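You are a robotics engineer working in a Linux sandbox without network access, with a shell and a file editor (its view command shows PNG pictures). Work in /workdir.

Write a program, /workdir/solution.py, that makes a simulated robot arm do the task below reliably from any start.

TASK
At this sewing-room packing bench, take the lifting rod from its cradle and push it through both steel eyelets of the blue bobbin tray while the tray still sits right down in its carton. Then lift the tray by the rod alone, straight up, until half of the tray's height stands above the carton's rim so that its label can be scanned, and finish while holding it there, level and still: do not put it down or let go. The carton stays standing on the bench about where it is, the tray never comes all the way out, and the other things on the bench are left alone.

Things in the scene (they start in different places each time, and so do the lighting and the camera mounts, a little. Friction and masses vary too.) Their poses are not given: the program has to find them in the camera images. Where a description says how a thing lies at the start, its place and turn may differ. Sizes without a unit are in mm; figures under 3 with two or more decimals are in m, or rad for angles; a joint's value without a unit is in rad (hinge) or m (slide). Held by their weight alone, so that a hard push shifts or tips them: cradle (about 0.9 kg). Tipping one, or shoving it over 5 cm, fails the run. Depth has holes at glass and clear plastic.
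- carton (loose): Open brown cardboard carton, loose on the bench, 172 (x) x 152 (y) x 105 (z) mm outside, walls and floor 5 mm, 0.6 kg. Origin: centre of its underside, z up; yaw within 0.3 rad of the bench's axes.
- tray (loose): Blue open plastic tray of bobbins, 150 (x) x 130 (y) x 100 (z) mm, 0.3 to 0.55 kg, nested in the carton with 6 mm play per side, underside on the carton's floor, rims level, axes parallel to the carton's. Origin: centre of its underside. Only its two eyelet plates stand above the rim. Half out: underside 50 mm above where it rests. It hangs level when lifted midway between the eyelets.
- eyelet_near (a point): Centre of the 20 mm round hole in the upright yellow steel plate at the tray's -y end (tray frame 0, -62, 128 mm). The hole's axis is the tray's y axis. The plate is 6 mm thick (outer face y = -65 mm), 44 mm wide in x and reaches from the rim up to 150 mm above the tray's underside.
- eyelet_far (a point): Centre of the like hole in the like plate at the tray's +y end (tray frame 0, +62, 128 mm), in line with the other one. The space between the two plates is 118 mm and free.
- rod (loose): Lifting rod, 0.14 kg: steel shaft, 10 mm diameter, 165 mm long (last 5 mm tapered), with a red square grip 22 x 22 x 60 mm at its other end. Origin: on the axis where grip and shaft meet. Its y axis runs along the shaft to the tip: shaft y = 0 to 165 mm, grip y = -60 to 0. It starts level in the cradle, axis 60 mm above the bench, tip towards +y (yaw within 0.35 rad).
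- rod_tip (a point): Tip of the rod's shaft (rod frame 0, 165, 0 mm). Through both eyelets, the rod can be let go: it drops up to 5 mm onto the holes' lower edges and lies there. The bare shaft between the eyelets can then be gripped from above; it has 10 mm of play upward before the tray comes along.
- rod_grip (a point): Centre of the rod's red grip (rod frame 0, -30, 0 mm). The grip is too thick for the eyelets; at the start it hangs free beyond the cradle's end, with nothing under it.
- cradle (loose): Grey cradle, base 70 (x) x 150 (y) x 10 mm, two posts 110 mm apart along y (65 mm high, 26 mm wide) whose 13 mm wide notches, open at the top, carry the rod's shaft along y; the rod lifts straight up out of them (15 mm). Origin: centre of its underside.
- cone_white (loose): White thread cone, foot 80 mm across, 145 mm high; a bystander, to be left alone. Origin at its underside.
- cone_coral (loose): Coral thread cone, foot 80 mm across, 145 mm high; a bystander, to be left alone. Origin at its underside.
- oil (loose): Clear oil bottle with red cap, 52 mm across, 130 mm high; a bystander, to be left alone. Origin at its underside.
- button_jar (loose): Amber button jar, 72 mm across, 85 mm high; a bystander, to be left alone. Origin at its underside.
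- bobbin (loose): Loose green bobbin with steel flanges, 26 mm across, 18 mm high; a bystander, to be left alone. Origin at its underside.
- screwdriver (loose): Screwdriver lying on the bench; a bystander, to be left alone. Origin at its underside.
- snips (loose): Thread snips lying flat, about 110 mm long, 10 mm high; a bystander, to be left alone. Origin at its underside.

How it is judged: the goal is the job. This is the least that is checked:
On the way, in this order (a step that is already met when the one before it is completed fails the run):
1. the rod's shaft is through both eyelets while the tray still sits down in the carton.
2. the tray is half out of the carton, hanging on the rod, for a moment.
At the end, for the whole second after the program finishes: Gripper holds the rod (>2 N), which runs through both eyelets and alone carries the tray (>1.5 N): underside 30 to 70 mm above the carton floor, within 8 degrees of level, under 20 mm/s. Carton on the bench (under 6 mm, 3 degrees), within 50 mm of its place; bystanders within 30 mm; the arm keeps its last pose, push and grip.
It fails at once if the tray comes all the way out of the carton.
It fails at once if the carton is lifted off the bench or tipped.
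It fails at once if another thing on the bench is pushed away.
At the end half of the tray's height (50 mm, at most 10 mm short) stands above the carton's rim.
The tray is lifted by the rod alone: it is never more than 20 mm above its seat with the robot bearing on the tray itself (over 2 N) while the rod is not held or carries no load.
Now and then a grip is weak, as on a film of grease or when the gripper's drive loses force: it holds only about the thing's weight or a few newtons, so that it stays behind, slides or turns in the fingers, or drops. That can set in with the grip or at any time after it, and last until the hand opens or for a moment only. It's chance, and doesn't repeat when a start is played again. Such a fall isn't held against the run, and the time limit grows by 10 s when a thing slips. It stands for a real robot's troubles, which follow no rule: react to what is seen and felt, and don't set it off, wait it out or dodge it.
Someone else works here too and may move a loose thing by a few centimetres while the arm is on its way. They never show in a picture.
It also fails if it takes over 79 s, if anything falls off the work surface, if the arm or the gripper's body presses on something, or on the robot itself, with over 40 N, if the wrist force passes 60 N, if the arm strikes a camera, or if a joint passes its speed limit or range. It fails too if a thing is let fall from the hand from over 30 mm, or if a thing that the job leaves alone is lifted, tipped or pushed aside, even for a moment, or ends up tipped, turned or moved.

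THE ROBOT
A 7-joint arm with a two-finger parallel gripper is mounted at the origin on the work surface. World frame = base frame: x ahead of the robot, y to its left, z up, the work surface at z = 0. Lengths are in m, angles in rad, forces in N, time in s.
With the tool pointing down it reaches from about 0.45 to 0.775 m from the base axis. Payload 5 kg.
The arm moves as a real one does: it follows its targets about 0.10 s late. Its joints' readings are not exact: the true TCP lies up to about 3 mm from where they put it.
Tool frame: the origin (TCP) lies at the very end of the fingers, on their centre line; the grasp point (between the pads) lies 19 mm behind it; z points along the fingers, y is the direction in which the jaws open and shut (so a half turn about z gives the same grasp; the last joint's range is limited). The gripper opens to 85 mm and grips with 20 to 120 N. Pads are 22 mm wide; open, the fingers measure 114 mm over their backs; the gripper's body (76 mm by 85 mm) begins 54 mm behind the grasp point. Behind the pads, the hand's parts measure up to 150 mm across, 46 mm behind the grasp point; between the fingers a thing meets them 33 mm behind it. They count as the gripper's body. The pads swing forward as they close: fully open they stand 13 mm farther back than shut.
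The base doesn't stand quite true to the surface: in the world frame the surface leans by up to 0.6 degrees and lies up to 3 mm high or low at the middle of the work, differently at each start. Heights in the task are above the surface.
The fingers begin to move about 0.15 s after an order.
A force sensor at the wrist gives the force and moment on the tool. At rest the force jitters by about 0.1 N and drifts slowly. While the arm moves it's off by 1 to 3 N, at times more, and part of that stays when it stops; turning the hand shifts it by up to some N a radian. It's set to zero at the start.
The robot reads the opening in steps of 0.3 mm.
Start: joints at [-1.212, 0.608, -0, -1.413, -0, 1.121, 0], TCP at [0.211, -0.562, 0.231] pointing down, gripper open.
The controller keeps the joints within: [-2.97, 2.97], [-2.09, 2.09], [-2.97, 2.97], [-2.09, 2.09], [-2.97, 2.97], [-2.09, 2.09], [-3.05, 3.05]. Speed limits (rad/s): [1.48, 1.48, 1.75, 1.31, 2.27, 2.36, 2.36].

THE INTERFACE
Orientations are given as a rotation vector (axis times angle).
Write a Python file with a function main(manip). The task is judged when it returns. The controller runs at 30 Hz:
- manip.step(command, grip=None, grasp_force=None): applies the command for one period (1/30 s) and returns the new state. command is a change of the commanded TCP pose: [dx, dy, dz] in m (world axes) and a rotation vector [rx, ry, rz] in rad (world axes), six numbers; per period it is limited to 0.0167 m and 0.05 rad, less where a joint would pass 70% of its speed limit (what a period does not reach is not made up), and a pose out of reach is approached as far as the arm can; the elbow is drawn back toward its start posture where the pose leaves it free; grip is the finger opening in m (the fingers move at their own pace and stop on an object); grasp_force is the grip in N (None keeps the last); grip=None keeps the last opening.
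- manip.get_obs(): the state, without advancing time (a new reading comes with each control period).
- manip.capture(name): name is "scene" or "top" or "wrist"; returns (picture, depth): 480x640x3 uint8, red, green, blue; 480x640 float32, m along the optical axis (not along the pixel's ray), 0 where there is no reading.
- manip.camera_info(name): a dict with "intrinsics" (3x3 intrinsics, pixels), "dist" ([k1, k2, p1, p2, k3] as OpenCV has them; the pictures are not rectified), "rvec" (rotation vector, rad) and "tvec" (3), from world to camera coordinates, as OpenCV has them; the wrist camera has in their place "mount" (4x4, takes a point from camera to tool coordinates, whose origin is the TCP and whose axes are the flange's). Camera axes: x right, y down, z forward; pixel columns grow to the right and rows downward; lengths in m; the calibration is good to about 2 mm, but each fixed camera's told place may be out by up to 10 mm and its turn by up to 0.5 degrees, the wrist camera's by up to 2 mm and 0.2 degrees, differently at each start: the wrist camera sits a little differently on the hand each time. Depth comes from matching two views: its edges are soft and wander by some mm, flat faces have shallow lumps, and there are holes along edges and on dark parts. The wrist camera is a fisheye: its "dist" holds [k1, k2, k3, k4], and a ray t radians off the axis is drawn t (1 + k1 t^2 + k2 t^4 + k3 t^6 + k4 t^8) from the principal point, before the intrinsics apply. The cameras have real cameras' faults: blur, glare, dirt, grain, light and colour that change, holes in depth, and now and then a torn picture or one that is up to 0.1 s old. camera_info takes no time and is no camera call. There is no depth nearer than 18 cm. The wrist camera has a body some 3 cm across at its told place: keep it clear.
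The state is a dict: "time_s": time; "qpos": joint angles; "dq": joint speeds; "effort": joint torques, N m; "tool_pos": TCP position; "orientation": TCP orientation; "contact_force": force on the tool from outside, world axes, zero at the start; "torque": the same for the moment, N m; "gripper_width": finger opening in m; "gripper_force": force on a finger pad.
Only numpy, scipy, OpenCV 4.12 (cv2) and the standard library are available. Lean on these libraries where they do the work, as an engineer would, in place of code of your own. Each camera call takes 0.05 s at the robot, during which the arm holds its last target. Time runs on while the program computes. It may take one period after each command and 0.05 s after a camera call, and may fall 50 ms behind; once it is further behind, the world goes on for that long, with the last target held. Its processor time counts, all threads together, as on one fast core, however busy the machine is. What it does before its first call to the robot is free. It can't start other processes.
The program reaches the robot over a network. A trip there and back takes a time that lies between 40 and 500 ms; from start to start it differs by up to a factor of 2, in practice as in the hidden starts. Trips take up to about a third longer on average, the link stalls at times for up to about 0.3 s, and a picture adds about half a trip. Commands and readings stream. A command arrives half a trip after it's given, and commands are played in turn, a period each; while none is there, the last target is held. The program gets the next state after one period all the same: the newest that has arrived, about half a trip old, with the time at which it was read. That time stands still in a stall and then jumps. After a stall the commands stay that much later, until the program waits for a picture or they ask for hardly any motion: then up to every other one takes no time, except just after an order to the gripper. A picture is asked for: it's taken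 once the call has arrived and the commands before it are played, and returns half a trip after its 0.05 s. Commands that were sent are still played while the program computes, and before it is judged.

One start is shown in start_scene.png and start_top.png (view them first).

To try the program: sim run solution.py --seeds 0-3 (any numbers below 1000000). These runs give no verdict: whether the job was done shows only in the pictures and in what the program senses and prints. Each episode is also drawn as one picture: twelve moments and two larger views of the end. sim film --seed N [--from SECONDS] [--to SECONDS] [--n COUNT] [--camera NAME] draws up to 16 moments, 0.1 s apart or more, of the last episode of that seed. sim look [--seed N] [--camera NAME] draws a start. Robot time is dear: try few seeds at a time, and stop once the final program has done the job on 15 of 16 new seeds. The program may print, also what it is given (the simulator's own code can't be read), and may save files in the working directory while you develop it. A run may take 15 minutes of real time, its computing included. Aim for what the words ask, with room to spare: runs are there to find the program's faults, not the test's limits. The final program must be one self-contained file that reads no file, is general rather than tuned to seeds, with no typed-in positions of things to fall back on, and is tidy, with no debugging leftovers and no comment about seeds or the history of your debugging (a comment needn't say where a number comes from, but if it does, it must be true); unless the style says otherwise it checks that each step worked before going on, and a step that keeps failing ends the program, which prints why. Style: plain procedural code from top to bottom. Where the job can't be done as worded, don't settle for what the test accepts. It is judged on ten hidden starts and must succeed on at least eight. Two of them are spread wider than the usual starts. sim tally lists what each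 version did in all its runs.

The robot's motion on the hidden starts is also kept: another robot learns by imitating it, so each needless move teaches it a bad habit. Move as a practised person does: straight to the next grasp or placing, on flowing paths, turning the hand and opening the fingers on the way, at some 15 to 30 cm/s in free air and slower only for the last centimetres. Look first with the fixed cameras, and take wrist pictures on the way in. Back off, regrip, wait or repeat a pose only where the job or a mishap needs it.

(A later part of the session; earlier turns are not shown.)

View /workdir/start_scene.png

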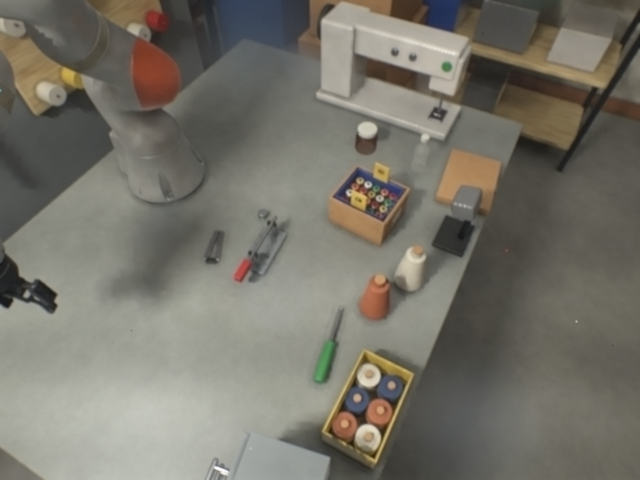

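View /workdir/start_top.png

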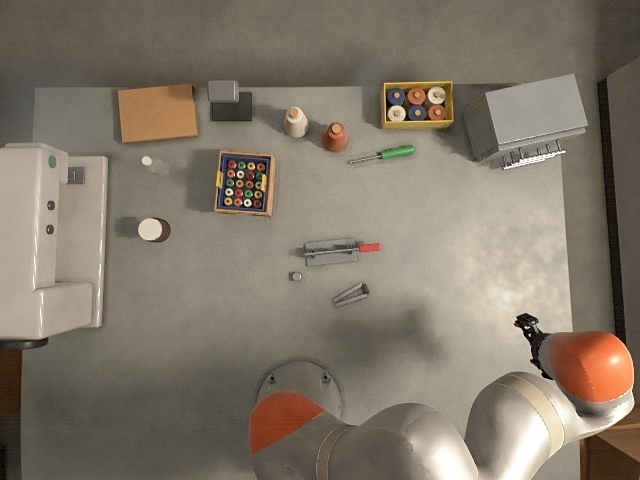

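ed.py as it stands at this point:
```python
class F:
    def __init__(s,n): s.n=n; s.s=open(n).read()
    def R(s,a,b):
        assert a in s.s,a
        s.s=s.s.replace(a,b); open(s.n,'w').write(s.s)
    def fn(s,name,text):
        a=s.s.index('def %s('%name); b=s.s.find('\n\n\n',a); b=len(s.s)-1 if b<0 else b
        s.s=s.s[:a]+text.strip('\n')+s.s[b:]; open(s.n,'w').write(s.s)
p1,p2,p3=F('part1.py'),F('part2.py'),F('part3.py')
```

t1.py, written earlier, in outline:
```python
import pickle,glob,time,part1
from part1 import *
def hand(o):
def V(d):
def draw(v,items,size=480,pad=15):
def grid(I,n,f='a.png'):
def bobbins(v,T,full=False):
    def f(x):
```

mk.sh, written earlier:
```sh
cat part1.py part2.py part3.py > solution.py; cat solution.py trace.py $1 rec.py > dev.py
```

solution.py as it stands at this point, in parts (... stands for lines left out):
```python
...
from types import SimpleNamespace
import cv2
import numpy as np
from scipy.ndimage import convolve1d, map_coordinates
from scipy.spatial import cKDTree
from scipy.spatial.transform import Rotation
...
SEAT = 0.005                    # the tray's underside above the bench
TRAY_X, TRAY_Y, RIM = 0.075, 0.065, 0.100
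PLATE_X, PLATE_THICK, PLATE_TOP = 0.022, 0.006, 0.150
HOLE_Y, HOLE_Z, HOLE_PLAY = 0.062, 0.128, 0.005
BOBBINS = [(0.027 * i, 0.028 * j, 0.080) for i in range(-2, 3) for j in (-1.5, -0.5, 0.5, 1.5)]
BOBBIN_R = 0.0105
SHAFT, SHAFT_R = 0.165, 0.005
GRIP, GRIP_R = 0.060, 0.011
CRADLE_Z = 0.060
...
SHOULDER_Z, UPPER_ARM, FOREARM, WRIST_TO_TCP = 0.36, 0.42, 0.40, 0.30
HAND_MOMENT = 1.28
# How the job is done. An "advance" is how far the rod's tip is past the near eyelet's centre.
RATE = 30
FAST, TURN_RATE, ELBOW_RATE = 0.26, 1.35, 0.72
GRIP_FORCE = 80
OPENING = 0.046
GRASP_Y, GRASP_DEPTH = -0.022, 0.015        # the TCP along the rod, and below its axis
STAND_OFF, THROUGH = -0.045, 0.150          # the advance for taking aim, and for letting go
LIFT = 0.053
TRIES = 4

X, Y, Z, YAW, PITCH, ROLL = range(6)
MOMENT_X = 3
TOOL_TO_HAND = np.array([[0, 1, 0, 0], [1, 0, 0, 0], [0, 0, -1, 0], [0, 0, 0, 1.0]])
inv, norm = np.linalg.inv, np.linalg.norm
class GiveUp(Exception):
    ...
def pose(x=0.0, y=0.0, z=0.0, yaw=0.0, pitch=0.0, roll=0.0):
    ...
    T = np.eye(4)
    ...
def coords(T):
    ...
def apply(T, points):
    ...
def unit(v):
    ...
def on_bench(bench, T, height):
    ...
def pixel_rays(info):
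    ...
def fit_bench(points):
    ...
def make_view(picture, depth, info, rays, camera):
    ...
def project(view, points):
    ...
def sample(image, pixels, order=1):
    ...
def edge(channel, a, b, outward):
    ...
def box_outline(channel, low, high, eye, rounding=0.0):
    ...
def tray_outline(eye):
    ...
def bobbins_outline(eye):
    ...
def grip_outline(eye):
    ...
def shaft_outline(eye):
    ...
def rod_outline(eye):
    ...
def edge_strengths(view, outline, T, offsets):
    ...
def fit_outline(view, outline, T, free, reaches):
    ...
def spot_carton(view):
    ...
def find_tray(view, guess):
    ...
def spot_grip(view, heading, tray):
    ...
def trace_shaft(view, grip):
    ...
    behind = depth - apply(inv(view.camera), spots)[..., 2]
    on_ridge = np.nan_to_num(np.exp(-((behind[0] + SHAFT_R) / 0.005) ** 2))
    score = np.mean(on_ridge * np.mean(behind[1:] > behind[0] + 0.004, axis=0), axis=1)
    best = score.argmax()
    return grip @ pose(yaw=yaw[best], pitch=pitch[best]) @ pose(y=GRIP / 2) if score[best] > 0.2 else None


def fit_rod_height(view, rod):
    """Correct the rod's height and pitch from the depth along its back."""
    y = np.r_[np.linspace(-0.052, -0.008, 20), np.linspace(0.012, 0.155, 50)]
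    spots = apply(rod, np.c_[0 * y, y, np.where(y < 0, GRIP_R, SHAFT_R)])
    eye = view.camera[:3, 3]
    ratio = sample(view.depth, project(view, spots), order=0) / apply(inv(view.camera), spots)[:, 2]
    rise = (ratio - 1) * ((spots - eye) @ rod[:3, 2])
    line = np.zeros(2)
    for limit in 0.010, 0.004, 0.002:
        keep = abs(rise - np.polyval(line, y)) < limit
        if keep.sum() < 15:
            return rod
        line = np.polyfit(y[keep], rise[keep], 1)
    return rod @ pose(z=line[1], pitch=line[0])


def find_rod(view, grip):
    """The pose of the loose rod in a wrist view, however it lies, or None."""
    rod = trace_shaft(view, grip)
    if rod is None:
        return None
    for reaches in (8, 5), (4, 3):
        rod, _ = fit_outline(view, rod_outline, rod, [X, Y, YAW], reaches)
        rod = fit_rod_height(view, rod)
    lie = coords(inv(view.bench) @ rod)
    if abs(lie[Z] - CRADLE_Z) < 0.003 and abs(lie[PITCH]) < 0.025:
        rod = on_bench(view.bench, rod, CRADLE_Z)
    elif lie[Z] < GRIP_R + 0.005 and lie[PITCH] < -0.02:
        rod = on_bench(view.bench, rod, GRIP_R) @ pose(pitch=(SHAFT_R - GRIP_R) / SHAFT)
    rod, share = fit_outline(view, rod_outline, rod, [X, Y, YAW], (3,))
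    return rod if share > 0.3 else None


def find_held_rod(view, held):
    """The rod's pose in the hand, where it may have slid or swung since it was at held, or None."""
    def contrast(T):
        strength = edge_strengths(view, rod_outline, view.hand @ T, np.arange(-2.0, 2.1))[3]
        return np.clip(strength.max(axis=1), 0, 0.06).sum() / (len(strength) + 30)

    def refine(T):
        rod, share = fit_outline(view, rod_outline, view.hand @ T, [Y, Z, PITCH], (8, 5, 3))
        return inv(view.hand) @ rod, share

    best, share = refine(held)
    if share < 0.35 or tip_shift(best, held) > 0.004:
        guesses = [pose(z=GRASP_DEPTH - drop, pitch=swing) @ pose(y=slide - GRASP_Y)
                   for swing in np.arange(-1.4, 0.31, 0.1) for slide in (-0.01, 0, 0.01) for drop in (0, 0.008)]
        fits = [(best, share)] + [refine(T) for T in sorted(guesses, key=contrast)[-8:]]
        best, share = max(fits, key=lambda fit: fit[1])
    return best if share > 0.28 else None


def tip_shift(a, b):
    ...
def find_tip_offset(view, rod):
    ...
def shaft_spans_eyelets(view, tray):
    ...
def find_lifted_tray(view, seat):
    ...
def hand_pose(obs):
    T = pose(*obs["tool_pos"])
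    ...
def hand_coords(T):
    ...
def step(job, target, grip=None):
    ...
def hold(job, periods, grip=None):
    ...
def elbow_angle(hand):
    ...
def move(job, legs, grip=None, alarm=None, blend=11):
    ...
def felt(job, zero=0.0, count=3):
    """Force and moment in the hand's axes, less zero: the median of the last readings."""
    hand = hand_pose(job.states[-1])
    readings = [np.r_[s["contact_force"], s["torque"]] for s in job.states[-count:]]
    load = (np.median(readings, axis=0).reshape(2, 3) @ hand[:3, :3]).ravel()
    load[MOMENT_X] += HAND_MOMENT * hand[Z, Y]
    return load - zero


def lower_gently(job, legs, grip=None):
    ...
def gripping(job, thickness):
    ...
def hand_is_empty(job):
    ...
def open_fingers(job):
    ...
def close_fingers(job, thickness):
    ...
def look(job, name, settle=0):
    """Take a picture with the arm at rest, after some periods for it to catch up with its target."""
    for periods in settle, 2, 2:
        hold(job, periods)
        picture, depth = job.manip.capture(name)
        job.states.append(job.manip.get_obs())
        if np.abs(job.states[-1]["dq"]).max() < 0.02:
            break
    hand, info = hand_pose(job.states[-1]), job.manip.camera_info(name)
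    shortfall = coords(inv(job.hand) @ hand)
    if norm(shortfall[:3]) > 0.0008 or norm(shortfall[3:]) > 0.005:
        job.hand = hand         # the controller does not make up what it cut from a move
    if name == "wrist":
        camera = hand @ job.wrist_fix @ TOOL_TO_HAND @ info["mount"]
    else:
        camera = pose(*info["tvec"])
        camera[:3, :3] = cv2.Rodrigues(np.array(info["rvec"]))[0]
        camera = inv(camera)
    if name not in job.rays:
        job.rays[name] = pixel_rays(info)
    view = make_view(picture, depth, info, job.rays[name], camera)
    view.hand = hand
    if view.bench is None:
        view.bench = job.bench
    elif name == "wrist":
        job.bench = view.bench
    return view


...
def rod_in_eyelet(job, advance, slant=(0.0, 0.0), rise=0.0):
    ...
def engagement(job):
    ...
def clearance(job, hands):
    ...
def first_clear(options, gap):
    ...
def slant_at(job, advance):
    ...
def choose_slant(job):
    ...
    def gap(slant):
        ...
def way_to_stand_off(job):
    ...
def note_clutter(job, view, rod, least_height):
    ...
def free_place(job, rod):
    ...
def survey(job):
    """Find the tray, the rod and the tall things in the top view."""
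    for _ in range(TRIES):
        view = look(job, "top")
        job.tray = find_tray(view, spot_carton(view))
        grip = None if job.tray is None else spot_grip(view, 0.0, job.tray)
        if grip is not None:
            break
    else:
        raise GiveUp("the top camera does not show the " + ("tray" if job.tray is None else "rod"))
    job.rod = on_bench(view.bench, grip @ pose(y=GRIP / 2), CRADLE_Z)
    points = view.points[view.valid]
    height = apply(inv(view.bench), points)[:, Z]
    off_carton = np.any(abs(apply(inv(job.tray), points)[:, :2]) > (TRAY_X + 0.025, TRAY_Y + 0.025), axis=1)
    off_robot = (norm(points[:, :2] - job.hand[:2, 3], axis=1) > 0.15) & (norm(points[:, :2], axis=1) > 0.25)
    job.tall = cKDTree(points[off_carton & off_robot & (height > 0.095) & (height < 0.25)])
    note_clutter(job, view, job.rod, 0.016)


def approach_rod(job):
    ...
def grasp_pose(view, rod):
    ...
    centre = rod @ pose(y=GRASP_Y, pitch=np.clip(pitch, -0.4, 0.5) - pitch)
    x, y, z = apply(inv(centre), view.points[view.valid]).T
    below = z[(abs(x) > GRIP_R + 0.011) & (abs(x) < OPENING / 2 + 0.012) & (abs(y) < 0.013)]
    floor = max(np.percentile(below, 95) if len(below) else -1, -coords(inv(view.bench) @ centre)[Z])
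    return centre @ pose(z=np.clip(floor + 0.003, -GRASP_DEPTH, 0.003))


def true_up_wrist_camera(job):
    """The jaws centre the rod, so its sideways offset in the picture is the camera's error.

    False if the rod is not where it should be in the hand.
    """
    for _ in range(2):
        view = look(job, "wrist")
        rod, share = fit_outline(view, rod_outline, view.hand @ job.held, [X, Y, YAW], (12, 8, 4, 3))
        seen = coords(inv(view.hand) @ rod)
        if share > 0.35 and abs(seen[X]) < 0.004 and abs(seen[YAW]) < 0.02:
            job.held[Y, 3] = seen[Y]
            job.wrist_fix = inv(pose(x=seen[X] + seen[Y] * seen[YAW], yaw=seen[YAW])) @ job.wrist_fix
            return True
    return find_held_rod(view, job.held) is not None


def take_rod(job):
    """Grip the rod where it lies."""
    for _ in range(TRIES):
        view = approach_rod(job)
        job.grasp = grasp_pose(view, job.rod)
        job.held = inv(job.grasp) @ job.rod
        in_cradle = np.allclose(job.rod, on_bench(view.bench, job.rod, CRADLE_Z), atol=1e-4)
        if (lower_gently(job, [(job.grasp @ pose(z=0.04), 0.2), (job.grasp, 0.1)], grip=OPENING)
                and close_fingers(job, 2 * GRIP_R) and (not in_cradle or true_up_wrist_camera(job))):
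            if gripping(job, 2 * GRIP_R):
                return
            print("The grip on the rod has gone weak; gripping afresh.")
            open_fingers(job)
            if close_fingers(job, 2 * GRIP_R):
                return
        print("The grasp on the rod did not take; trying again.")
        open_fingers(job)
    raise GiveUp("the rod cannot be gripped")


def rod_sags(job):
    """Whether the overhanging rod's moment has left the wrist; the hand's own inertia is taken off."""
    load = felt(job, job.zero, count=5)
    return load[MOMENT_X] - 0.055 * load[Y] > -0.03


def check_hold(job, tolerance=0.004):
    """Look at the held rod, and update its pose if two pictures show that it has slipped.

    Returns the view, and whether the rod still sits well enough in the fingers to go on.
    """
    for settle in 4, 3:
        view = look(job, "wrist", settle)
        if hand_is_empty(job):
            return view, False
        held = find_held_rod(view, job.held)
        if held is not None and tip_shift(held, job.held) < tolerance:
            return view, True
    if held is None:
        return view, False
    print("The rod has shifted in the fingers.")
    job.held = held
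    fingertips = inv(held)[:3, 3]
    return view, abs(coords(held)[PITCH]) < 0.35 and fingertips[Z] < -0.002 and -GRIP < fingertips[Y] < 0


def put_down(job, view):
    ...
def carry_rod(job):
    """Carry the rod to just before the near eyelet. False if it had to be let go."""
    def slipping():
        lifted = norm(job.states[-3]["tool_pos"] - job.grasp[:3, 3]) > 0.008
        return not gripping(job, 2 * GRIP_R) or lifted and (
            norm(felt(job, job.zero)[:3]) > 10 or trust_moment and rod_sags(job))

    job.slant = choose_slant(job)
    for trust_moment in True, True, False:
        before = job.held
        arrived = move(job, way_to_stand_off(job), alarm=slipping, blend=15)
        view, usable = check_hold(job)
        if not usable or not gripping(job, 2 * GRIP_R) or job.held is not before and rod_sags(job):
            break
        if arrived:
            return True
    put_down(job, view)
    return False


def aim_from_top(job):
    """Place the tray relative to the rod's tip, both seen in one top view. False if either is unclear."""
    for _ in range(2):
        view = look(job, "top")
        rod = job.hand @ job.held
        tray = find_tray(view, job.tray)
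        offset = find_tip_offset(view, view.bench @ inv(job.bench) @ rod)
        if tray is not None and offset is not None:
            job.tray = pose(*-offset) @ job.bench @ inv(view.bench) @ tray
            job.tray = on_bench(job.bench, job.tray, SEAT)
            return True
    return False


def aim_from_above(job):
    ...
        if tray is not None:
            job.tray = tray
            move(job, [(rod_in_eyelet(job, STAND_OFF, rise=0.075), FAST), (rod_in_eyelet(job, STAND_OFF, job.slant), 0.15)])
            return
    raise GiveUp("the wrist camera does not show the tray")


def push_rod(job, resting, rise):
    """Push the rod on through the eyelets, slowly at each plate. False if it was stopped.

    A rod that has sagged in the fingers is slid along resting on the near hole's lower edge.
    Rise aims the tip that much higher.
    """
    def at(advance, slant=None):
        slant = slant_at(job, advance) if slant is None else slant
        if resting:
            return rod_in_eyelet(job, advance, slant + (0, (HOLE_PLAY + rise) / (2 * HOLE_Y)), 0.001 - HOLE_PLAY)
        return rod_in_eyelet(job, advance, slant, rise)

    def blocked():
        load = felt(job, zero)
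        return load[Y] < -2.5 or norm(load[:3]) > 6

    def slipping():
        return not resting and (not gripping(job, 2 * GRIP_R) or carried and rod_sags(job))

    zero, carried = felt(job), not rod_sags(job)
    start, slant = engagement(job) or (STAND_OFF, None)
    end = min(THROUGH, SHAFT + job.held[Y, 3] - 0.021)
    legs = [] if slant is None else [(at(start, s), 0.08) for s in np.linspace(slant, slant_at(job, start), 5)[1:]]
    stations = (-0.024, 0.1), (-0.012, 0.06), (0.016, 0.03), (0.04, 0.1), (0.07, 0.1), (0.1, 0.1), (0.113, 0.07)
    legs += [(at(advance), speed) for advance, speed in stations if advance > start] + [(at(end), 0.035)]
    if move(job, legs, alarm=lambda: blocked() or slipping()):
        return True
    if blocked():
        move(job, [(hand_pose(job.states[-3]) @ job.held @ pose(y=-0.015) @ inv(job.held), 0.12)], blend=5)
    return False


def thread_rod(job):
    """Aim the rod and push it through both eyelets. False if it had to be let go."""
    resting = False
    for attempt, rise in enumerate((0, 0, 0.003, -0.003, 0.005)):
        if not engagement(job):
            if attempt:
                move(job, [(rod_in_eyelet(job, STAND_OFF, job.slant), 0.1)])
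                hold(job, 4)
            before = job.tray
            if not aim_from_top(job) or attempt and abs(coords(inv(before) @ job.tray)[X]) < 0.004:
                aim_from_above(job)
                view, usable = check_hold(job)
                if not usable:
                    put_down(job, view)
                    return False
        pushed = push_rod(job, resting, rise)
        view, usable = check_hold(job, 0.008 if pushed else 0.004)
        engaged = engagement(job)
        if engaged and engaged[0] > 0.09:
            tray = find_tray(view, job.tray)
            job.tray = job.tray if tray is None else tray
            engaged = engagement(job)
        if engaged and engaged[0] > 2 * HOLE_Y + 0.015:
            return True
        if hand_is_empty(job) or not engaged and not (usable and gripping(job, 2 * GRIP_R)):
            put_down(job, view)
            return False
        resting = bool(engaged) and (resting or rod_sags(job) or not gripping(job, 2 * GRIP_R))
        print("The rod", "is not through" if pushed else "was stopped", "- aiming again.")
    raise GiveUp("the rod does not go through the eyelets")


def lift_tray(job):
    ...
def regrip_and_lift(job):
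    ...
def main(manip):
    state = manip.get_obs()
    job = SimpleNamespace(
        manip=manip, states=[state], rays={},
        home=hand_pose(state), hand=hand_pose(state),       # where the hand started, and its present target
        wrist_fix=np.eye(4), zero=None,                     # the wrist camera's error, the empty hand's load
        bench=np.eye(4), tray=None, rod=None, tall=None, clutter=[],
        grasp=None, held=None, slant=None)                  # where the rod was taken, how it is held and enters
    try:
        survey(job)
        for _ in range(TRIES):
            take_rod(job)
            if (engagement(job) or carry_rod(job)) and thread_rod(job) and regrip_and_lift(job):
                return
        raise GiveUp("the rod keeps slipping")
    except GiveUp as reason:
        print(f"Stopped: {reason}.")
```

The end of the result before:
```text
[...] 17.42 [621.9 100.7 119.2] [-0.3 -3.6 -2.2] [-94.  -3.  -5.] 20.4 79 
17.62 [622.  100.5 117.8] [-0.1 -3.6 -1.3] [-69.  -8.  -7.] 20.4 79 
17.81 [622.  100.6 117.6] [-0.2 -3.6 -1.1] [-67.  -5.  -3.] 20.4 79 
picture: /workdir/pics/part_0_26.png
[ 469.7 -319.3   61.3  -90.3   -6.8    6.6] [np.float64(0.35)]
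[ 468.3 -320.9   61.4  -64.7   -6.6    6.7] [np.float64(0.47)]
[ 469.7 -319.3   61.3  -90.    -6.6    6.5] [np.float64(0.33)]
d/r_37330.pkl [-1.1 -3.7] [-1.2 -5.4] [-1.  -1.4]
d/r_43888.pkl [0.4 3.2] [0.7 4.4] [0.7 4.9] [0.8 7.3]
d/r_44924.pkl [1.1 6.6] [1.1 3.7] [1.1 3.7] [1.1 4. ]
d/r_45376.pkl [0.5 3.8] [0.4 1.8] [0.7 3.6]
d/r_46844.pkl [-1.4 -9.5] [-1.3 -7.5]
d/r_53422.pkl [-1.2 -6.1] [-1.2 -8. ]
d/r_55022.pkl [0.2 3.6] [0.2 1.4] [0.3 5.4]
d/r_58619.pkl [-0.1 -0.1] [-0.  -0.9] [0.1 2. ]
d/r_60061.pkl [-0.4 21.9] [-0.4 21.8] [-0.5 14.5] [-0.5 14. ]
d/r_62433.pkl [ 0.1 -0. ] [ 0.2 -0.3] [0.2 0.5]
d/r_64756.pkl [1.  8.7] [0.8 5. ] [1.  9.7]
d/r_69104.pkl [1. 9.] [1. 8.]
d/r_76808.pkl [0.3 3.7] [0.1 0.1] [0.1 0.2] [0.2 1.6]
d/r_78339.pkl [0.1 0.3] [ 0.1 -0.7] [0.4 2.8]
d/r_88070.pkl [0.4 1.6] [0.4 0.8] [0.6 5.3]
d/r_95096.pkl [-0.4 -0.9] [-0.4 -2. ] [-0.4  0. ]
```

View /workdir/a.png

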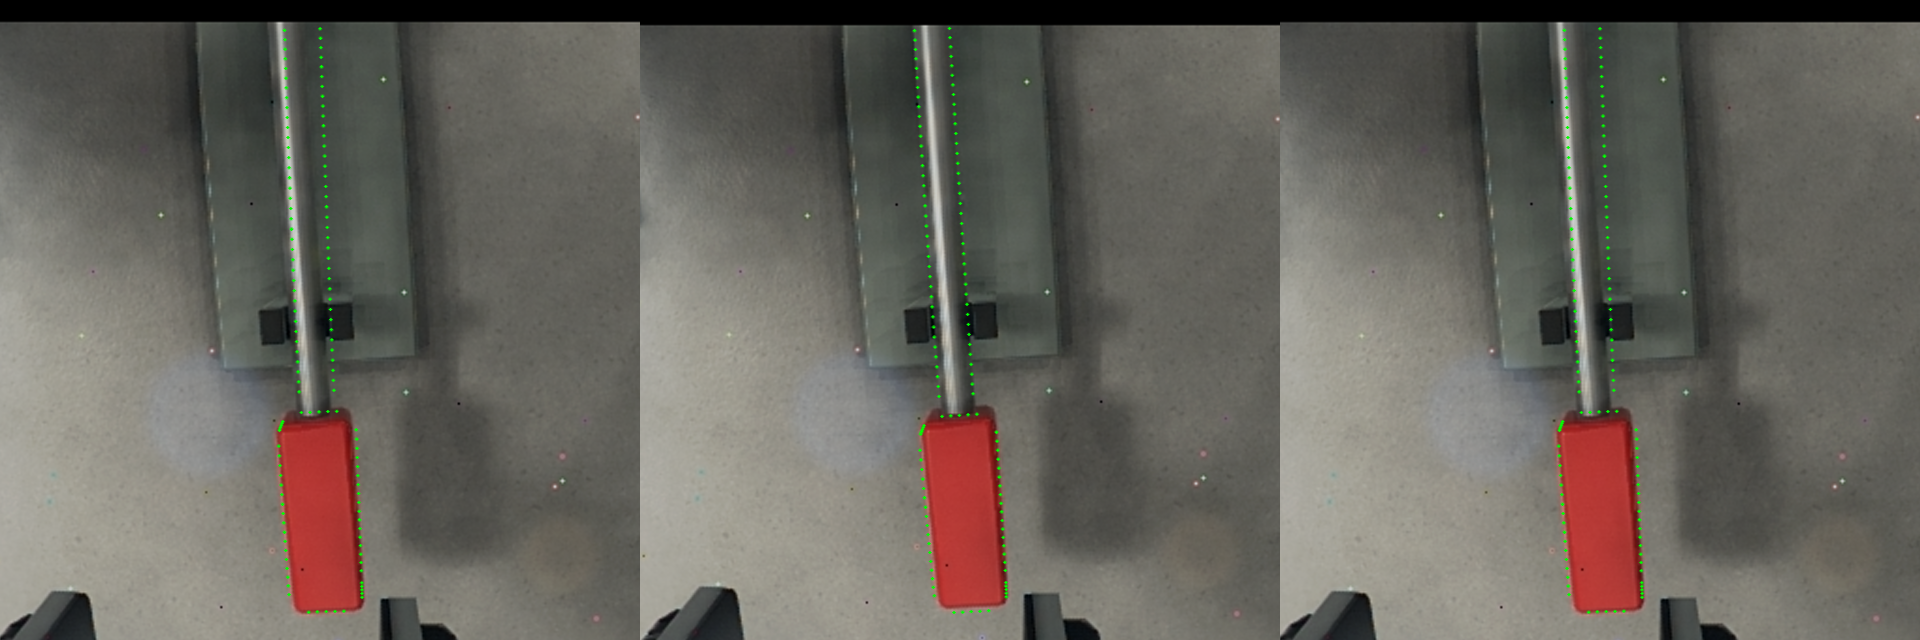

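```bash
cd /workdir; python3 - <<'E'
from ed import *
p1.fn('fit_rod_height','''
def fit_line(y, values, limits):
    """Slope and offset of a line through the values, leaving out those farther from it than each limit."""
    line = np.zeros(2)
    for limit in limits:
        keep = abs(values - np.polyval(line, y)) < limit
        if keep.sum() >= 15:
            line = np.polyfit(y[keep], values[keep], 1)
    return line


def fit_rod_ridge(view, rod):
    """Move the rod onto the middle and the height of its ridge in the wrist depth."""
    y = np.r_[np.linspace(-0.052, -0.008, 20), np.linspace(0.012, 0.155, 50)]
    gx, gy = np.meshgrid(np.linspace(-0.018, 0.018, 61), y)
    spots = apply(rod, np.dstack([gx, gy, np.where(gy < 0, GRIP_R, SHAFT_R)]))
    depth = sample(view.depth, project(view, spots), order=0)
    rise = (depth / apply(inv(view.camera), spots)[..., 2] - 1) * ((spots - view.camera[:3, 3]) @ rod[:3, 2])
    crest = rise[:, gx.shape[1] // 2]
    ridge = abs(rise - crest[:, None]) < 0.004
    middle = np.where(abs(crest) < 0.012, np.sum(gx * ridge, axis=1) / np.maximum(ridge.sum(axis=1), 1), np.nan)
    (pitch, z), (veer, x) = fit_line(y, crest, (0.012, 0.004, 0.002)), fit_line(y, middle, (0.008, 0.003, 0.002))
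    return rod @ pose(x=x, z=z, yaw=-veer, pitch=pitch)
''')
p1.R('''    for reaches in (8, 5), (4, 3):
        rod, _ = fit_outline(view, rod_outline, rod, [X, Y, YAW], reaches)
        rod = fit_rod_height(view, rod)
''','''    for _ in range(3):
        rod = fit_rod_ridge(view, rod)
''')
p1.R('''    rod, share = fit_outline(view, rod_outline, rod, [X, Y, YAW], (3,))
    return rod if share > 0.3''','''    rod, _ = fit_outline(view, grip_outline, rod, [Y], (8, 5))
    rod, share = fit_outline(view, rod_outline, rod, [X, Y, YAW], (3, 2.5))
    return rod if share > 0.25''')
p1.R("share < 0.35 or tip_shift(best, held) > 0.004","share < 0.33 or tip_shift(best, held) > SLIP")
p1.R("LIFT = 0.053","PAD_DIP = 0.0008                            # the closing pads take the rod this far down with them\nSLIP = 0.010                                # the least shift of the held rod's tip that a picture shows for sure\nLIFT = 0.053")
p2.R('''    for periods in settle, 2, 2:
''','''    for periods in settle, 5:
''')
p2.R('''        if np.abs(job.states[-1]["dq"]).max() < 0.02:
            break
    hand, info = hand_pose(job.states[-1]), job.manip.camera_info(name)
    shortfall = coords(inv(job.hand) @ hand)
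    if norm(shortfall[:3]) > 0.0008 or norm(shortfall[3:]) > 0.005:
        job.hand = hand         # the controller does not make up what it cut from a move
''','''        hand = hand_pose(job.states[-1])
        shortfall = coords(inv(job.hand) @ hand)
        if norm(shortfall[:3]) < 0.0008 and norm(shortfall[3:]) < 0.005:
            break
    else:
        job.hand = hand         # the controller does not make up what it cut from a move
    info = job.manip.camera_info(name)
''')
p3.fn('true_up_wrist_camera','''
def check_grasp(job):
    """See how the rod sits in the hand that has just closed on it. False if not as planned.

    The jaws centre the rod, so its sideways offset at the pads is the wrist camera's own error.
    """
    for _ in range(2):
        view = look(job, "wrist")
        rod, share = fit_outline(view, rod_outline, view.hand @ job.held, [X, Y, YAW], (12, 8, 4, 3))
        seen = coords(inv(view.hand) @ rod)
        if share > 0.3 and abs(seen[X]) < 0.004 and abs(seen[YAW]) < 0.04:
            centring = pose(x=-seen[X] - seen[Y] * seen[YAW])
            job.held, job.wrist_fix = centring @ pose(*seen), centring @ job.wrist_fix
            return True
    return False
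''')
p3.R("true_up_wrist_camera","check_grasp")
p3.R("        job.held = inv(job.grasp) @ job.rod\n","        job.held, job.slipped = pose(z=-PAD_DIP) @ inv(job.grasp) @ job.rod, False\n")
p3.R("def check_hold(job, tolerance=0.004)","def check_hold(job)");p3.R("< tolerance","< SLIP")
p3.R("    job.held = held\n","    job.held, job.slipped = held, True\n")
p3.R("job.held is not before and rod_sags(job)","job.slipped and rod_sags(job)");p3.R("        before = job.held\n","")
p3.R("grasp=None, held=None, slant=None)                  #","grasp=None, held=None, slipped=False, slant=None)   #")
p3.R('''def aim_from_top(job):''','''def aim_from_top(job, settle):''')
p3.R('''        view = look(job, "top")
        rod = job.hand''','''        view = look(job, "top", settle)
        rod = job.hand''')
p3.R('''def push_rod''','''def feel_pitch(job, rise, depth):
    """Learn the rod's pitch in the hand by letting its shaft down on an edge of the near plate.

    Lying on that edge, its axis is rise above the eyelet's centre. It is let down by depth at most.
    """
    hold(job, 8)
    zero = felt(job, count=5)
    if depth and move(job, [(pose(z=-depth) @ job.hand, 0.008)], alarm=lambda: felt(job, zero)[MOMENT_X] > 0.06, blend=3):
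        return
    pivot = apply(job.held, (0, apply(inv(job.held), (0, 0, GRASP_DEPTH))[Y], 0))
    to_edge = apply(inv(hand_pose(job.states[-2])) @ job.tray, (0, -HOLE_Y, HOLE_Z + rise)) - pivot
    swing = np.arctan2(to_edge[Z], to_edge[Y]) - coords(job.held)[PITCH]
    job.held, job.slipped = pose(*pivot, pitch=swing) @ pose(*-pivot) @ job.held, False


def aim(job, attempt):
    """Find the eyelets from just before them. After a slip or a miss, feel for the tip's height too."""
    if attempt:
        move(job, [(rod_in_eyelet(job, STAND_OFF, job.slant), 0.1)])
    if attempt > 1 or not aim_from_top(job, settle=4 if attempt else 0):
        aim_from_above(job)
    if attempt or job.slipped:
        on_top = PLATE_TOP - HOLE_Z + SHAFT_R
        move(job, [(rod_in_eyelet(job, advance, job.slant, on_top + 0.015), 0.1) for advance in (STAND_OFF, 0.016)])
        feel_pitch(job, on_top, 0.03)
        move(job, [(rod_in_eyelet(job, advance, job.slant, rise), 0.1)
                   for advance, rise in ((0.016, on_top + 0.008), (-0.025, on_top + 0.008), (STAND_OFF, 0))])
        if attempt <= 1:
            aim_from_top(job, settle=4)


def push_rod''')
p3.R("return load[Y] < -2.5 or norm(load[:3]) > 6","return load[Y] < (-1.3 if load[MOMENT_X] < -0.35 else -2.8) or norm(load[:3]) > 6")
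p3.R("    zero, carried = felt(job), not rod_sags(job)\n","    hold(job, 2)\n    zero = felt(job)\n")
p3.R("return not resting and (not gripping(job, 2 * GRIP_R) or carried and rod_sags(job))",
'''sagged = rod_sags(job) and felt(job, zero, count=5)[MOMENT_X] > 0.06
        return hand_is_empty(job) or not resting and (sagged or not gripping(job, 2 * GRIP_R))''')
p3.R('''        move(job, [(hand_pose(job.states[-3]) @ job.held @ pose(y=-0.015) @ inv(job.held), 0.12)], blend=5)
''','''        at_far_plate = apply(inv(job.tray) @ hand_pose(job.states[-1]) @ job.held, (0, SHAFT, 0))[Y] > 0.04
        move(job, [(at(0.105 if at_far_plate else STAND_OFF), 0.12)], blend=5)
''')
p3.fn('thread_rod','''
def thread_rod(job):
    """Aim the rod and push it through both eyelets. False if it had to be let go."""
    for attempt, rise in enumerate((0, 0, 0, 0.004, -0.004, 0.007)):
        resting = False
        if not engagement(job):
            aim(job, attempt)
        elif attempt:
            resting = rod_sags(job) or not gripping(job, 2 * GRIP_R)
            feel_pitch(job, -HOLE_PLAY, 0 if resting else 2 * HOLE_PLAY)
        push_rod(job, resting, rise)
        view, usable = check_hold(job)
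        engaged = engagement(job)
        if engaged and engaged[0] > 0.09:
            tray = find_tray(view, job.tray)
            job.tray = job.tray if tray is None else tray
            engaged = engagement(job)
        if engaged and engaged[0] > 2 * HOLE_Y + 0.016:
            return True
        if hand_is_empty(job) or not engaged and not (usable and gripping(job, 2 * GRIP_R)):
            put_down(job, view)
            return False
        print("The rod is not through yet; aiming again.")
    raise GiveUp("the rod does not go through the eyelets")
''')
p3.R("slowly at each plate. False if it was stopped.","slowly at each plate; stop on a slip, back off if blocked.")
p3.R('''    if move(job, legs, alarm=lambda: blocked() or slipping()):
        return True
    if blocked():''','''    if not move(job, legs, alarm=lambda: blocked() or slipping()) and blocked():''')
p3.R('''STAND_OFF), 0.12)], blend=5)
    return False''','''STAND_OFF), 0.12)], blend=5)''')
E
cat > t4.py <<'E'
from t1 import *
for f in sorted(glob.glob('d/r_*')):
 D,L=pickle.load(open(f,'rb'))
 for d in [d for d in D if d['n']=='wrist' and d['o']['gripper_width']>.056][:3]:
  v=V(d); g=spot_grip(v,0,pose(5)); r=trace_shaft(v,g)
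  for _ in range(3): r=fit_rod_ridge(v,r)
  q=find_rod(v,g); print(f,coords(q)*1e3,coords(inv(q)@r)*1e3,S)
E
python3 t4.py
cat > inj.py <<'E'

_ph=dict(name=None,n=0,on=False,done=False,left=0)
def _phase(n):
    f=globals()[n]
    def g(*a,**k):
        _ph.update(name=n,n=0); return f(*a,**k)
    globals()[n]=g
for _n in 'carry_rod push_rod lift_tray check_hold'.split(): _phase(_n)
def INJECT(c,grip,force,L,D):
    name,at,width,dur=FAULT
    _ph['n']+=1
    if _ph['on']:
        _ph['left']-=1
        if grip is not None and grip>.03: _ph['on']=False
        elif _ph['left']<=0: _ph['on']=False; return c,0.0,80
        else: return c,None,None
    if not _ph['done'] and _ph['name']==name and _ph['n']==at:
        _ph.update(on=True,done=True,left=dur); print('INJECT',L[-1]['time_s'],FAULT); return c,width,80
    return c,grip,force
E
cat > ti.sh <<'E'
(cat inj.py; echo "FAULT=$2"; echo "$3") > inj_.py; sh mk.sh inj_.py; sim run dev.py --seeds $1 | grep -v -e drawn -e lifted_tray
E
sh ti.sh 26 "('carry_rod',42,.028,9)"; sh ti.sh 28 "('carry_rod',36,.0205,999)";
```

```text
d/r_37330.pkl [ 417.9 -297.5   62.3   42.    -2.2   13. ] [  0.5   4.6  -0.   -0.1  -1.1 -13. ] [np.float64(0.71)]
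d/r_43888.pkl [ 441.4 -264.3   61.7 -265.    -4.8    6.1] [ 0.5  3.  -0.5  5.3  0.4 -5.7] [np.float64(0.74)]
d/r_44924.pkl [ 388.2 -237.9   64.2 -392.    -6.1    7. ] [ 0.3  3.5 -0.5 -5.9 -1.3 -6.2] [np.float64(0.69)]
d/r_46844.pkl [ 592.7 -333.1   59.1  -24.9    6.1   -0.7] [ 0.4  4.8 -0.2  1.8 -1.3  0.8] [np.float64(0.57)]
d/r_46844.pkl [ 592.7 -332.7   59.1  -25.2    6.3   -0.9] [ 0.4  4.5 -0.2  0.4  4.   0.9] [np.float64(0.55)]
d/r_46844.pkl [ 592.7 -332.8   59.1  -25.     6.1   -0.9] [ 0.6  4.7 -0.1  3.9  1.9  0.9] [np.float64(0.55)]
d/r_53422.pkl [ 450.2 -416.7   62.3  124.1   -1.1   14.2] [  0.6   2.7   0.2  -1.4   0.3 -13.5] [np.float64(0.68)]
d/r_53422.pkl [ 450.2 -416.6   62.4  122.7   -1.    14.1] [  0.7   2.4   0.1   0.5  -0.9 -14.1] [np.float64(0.67)]
d/r_53422.pkl [ 450.2 -416.6   62.4  122.8   -1.2   14.3] [  0.6   2.4   0.3   0.3   0.5 -13.7] [np.float64(0.67)]
d/r_55022.pkl [ 517.9 -215.9   63.3  -45.3   -5.6    9.7] [ 0.6  2.6 -0.2  2.4 -0.3 -9.7] [np.float64(0.78)]
d/r_55022.pkl [ 517.9 -215.9   63.4  -44.7   -5.6    9.6] [ 0.6  2.6 -0.4  3.   0.4 -9.6] [np.float64(0.82)]
d/r_55022.pkl [ 517.9 -215.9   63.4  -45.1   -5.4    9.5] [ 0.6  2.4 -0.4  2.3  0.2 -9.5] [np.float64(0.8)]
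d/r_58619.pkl [ 452.9 -380.    65.9 -173.4   -8.1    9.7] [ 0.9  3.3 -0.1  5.1  0.8 -9.7] [np.float64(0.66)]
d/r_60061.pkl [ 468.6 -319.3   61.3  -59.1   -6.6    6.8] [ 0.4  2.4 -0.4  2.1 -2.  -6. ] [np.float64(0.48)]
d/r_60061.pkl [ 468.9 -319.3   61.3  -55.2   -6.6    6.8] [ 0.3  2.4 -0.3 -2.6 -0.5 -6.8] [np.float64(0.48)]
d/r_60061.pkl [ 468.7 -319.3   61.4  -59.7   -6.4    6.7] [ 0.5  2.5 -0.2  1.1 -0.2 -6.1] [np.float64(0.52)]
d/r_69104.pkl [ 532.5 -304.9   59.5 -286.2    5.8   -3.3] [ 0.4  3.3  0.   1.5 -0.8  3.3] [np.float64(0.48)]
d/r_69104.pkl [ 532.5 -304.8   59.5 -286.4    6.1   -3.3] [ 0.5  3.3  0.2  3.8 -1.4  3.3] [np.float64(0.48)]
d/r_69104.pkl [ 532.5 -304.8   59.5 -286.2    6.1   -3.4] [ 0.4  3.2  0.1  3.3 -1.7  3.4] [np.float64(0.47)]
d/r_76808.pkl [ 497.  -358.4   66.1 -258.9   -9.1   -2.4] [ 0.3  3.   0.  -3.5  1.7  2.6] [np.float64(0.68)]
d/r_76808.pkl [ 496.9 -358.6   66.1 -259.    -8.8   -2.3] [ 0.4  3.2  0.  -4.3 -3.7  3.1] [np.float64(0.68)]
d/r_76808.pkl [ 497.  -358.5   66.1 -258.9   -8.8   -2.4] [ 0.2  3.2  0.  -3.4 -2.2  3.2] [np.float64(0.67)]
d/r_88070.pkl [ 551.6 -404.7   65.9 -167.4   -9.8   -2. ] [ 0.4  2.  -0.4  2.7  0.7  1.4] [np.float64(0.75)]
d/r_88070.pkl [ 551.7 -404.6   65.9 -167.6  -10.3   -2.4] [ 0.3  1.9 -0.5  4.2 -2.3  3.2] [np.float64(0.77)]
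d/r_88070.pkl [ 551.7 -404.6   65.9 -167.3   -9.9   -2. ] [ 0.2  1.9 -0.5  2.3 -1.8  2.2] [np.float64(0.77)]
seed 26: ran (32.45 s, 1.04 s of it while the program computed)
  peaks (forces smoothed over 0.04 s; joint_speed as a share of its limit): {'wrist_N': 6.18, 'joint_speed': 0.48}
  printed:
    rec 60061
    0.2 tray [568.2 208.6   5.8 326.2   1.9   3.7] 0.98
    3.2 rod [ 468.6 -319.4   61.3  -59.9   -6.5    6.9] 0.52
    5.1 e_slant [0. 0.] 0.64
    INJECT 6.5167 ('carry_rod', 42, 0.028, 9)
    7.2 held_rod None 0.09
    The rod has dropped; picking it up again.
    9.1 rod [ 654.6 -112.6   11.7  482.4  -41.3    9. ] 0.3
    11.1 e_slant [0. 0.] 0.3
    11.9 held_rod ([14.2, -8.2, -553.5], 107) 0.23
    12.4 held_rod ([30.4, -10.2, -589.8], 111) 0.27
    The rod has shifted in the fingers.
    Setting the rod down to grip it afresh.
    15.5 rod [678.8 -90.9  11.8 738.8 -40.7   9.2] 0.27
    17.3 e_slant [0. 0.] 0.27
    20.5 held_rod ([22.6, 6.4, -15.3], 3) 0.74
    20.8 tray [568.3 208.5   6.2 325.5   1.6   2.7] 0.98
    20.8 tip_offset [-13.9   6.9   0.1] 0.98
    25.1 held_rod ([22.5, 6.1, -15.8], 4) 0.41
    25.1 tray ('rel', [-0.6, 1.1, 0.8, 1.4]) 0.62
    26.9 tray ('rel', [-0.1, 1.2, 0.6, -0.6]) 0.63
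    Holding the tray 51 mm up, 0.6 degrees off level.
1 run
seed 28: ran (19.53 s, 0.44 s of it while the program computed)
  peaks (forces smoothed over 0.04 s; joint_speed as a share of its limit): {'wrist_N': 6.54, 'joint_speed': 0.55}
  printed:
    rec 47879
    0.2 tray [ 563.9  132.6    5.3 -506.8    5.9   -4.6] 0.97
    3.6 rod [ 569.6 -155.9   62.5  466.2   -0.3   -2. ] 0.46
    5.5 e_slant [0. 0.] 0.38
    INJECT 6.7 ('carry_rod', 36, 0.0205, 999)
    7.7 held_rod ([22.3, 13.6, -10.6], 2) 0.68
    8.0 tray [ 563.8  132.6    5.2 -506.9    5.3   -4.7] 0.97
    8.0 tip_offset [-3.2  8.6  0. ] 0.97
    12.3 held_rod ([22.2, 12.9, -7.7], 3) 0.44
    12.3 tray ('rel', [4.1, -1.4, -0.0, -11.0]) 0.63
    14.1 tray ('rel', [0.1, 0.1, 0.0, -0.1]) 0.59
    Holding the tray 52 mm up, 0.2 degrees off level.
1 run
```

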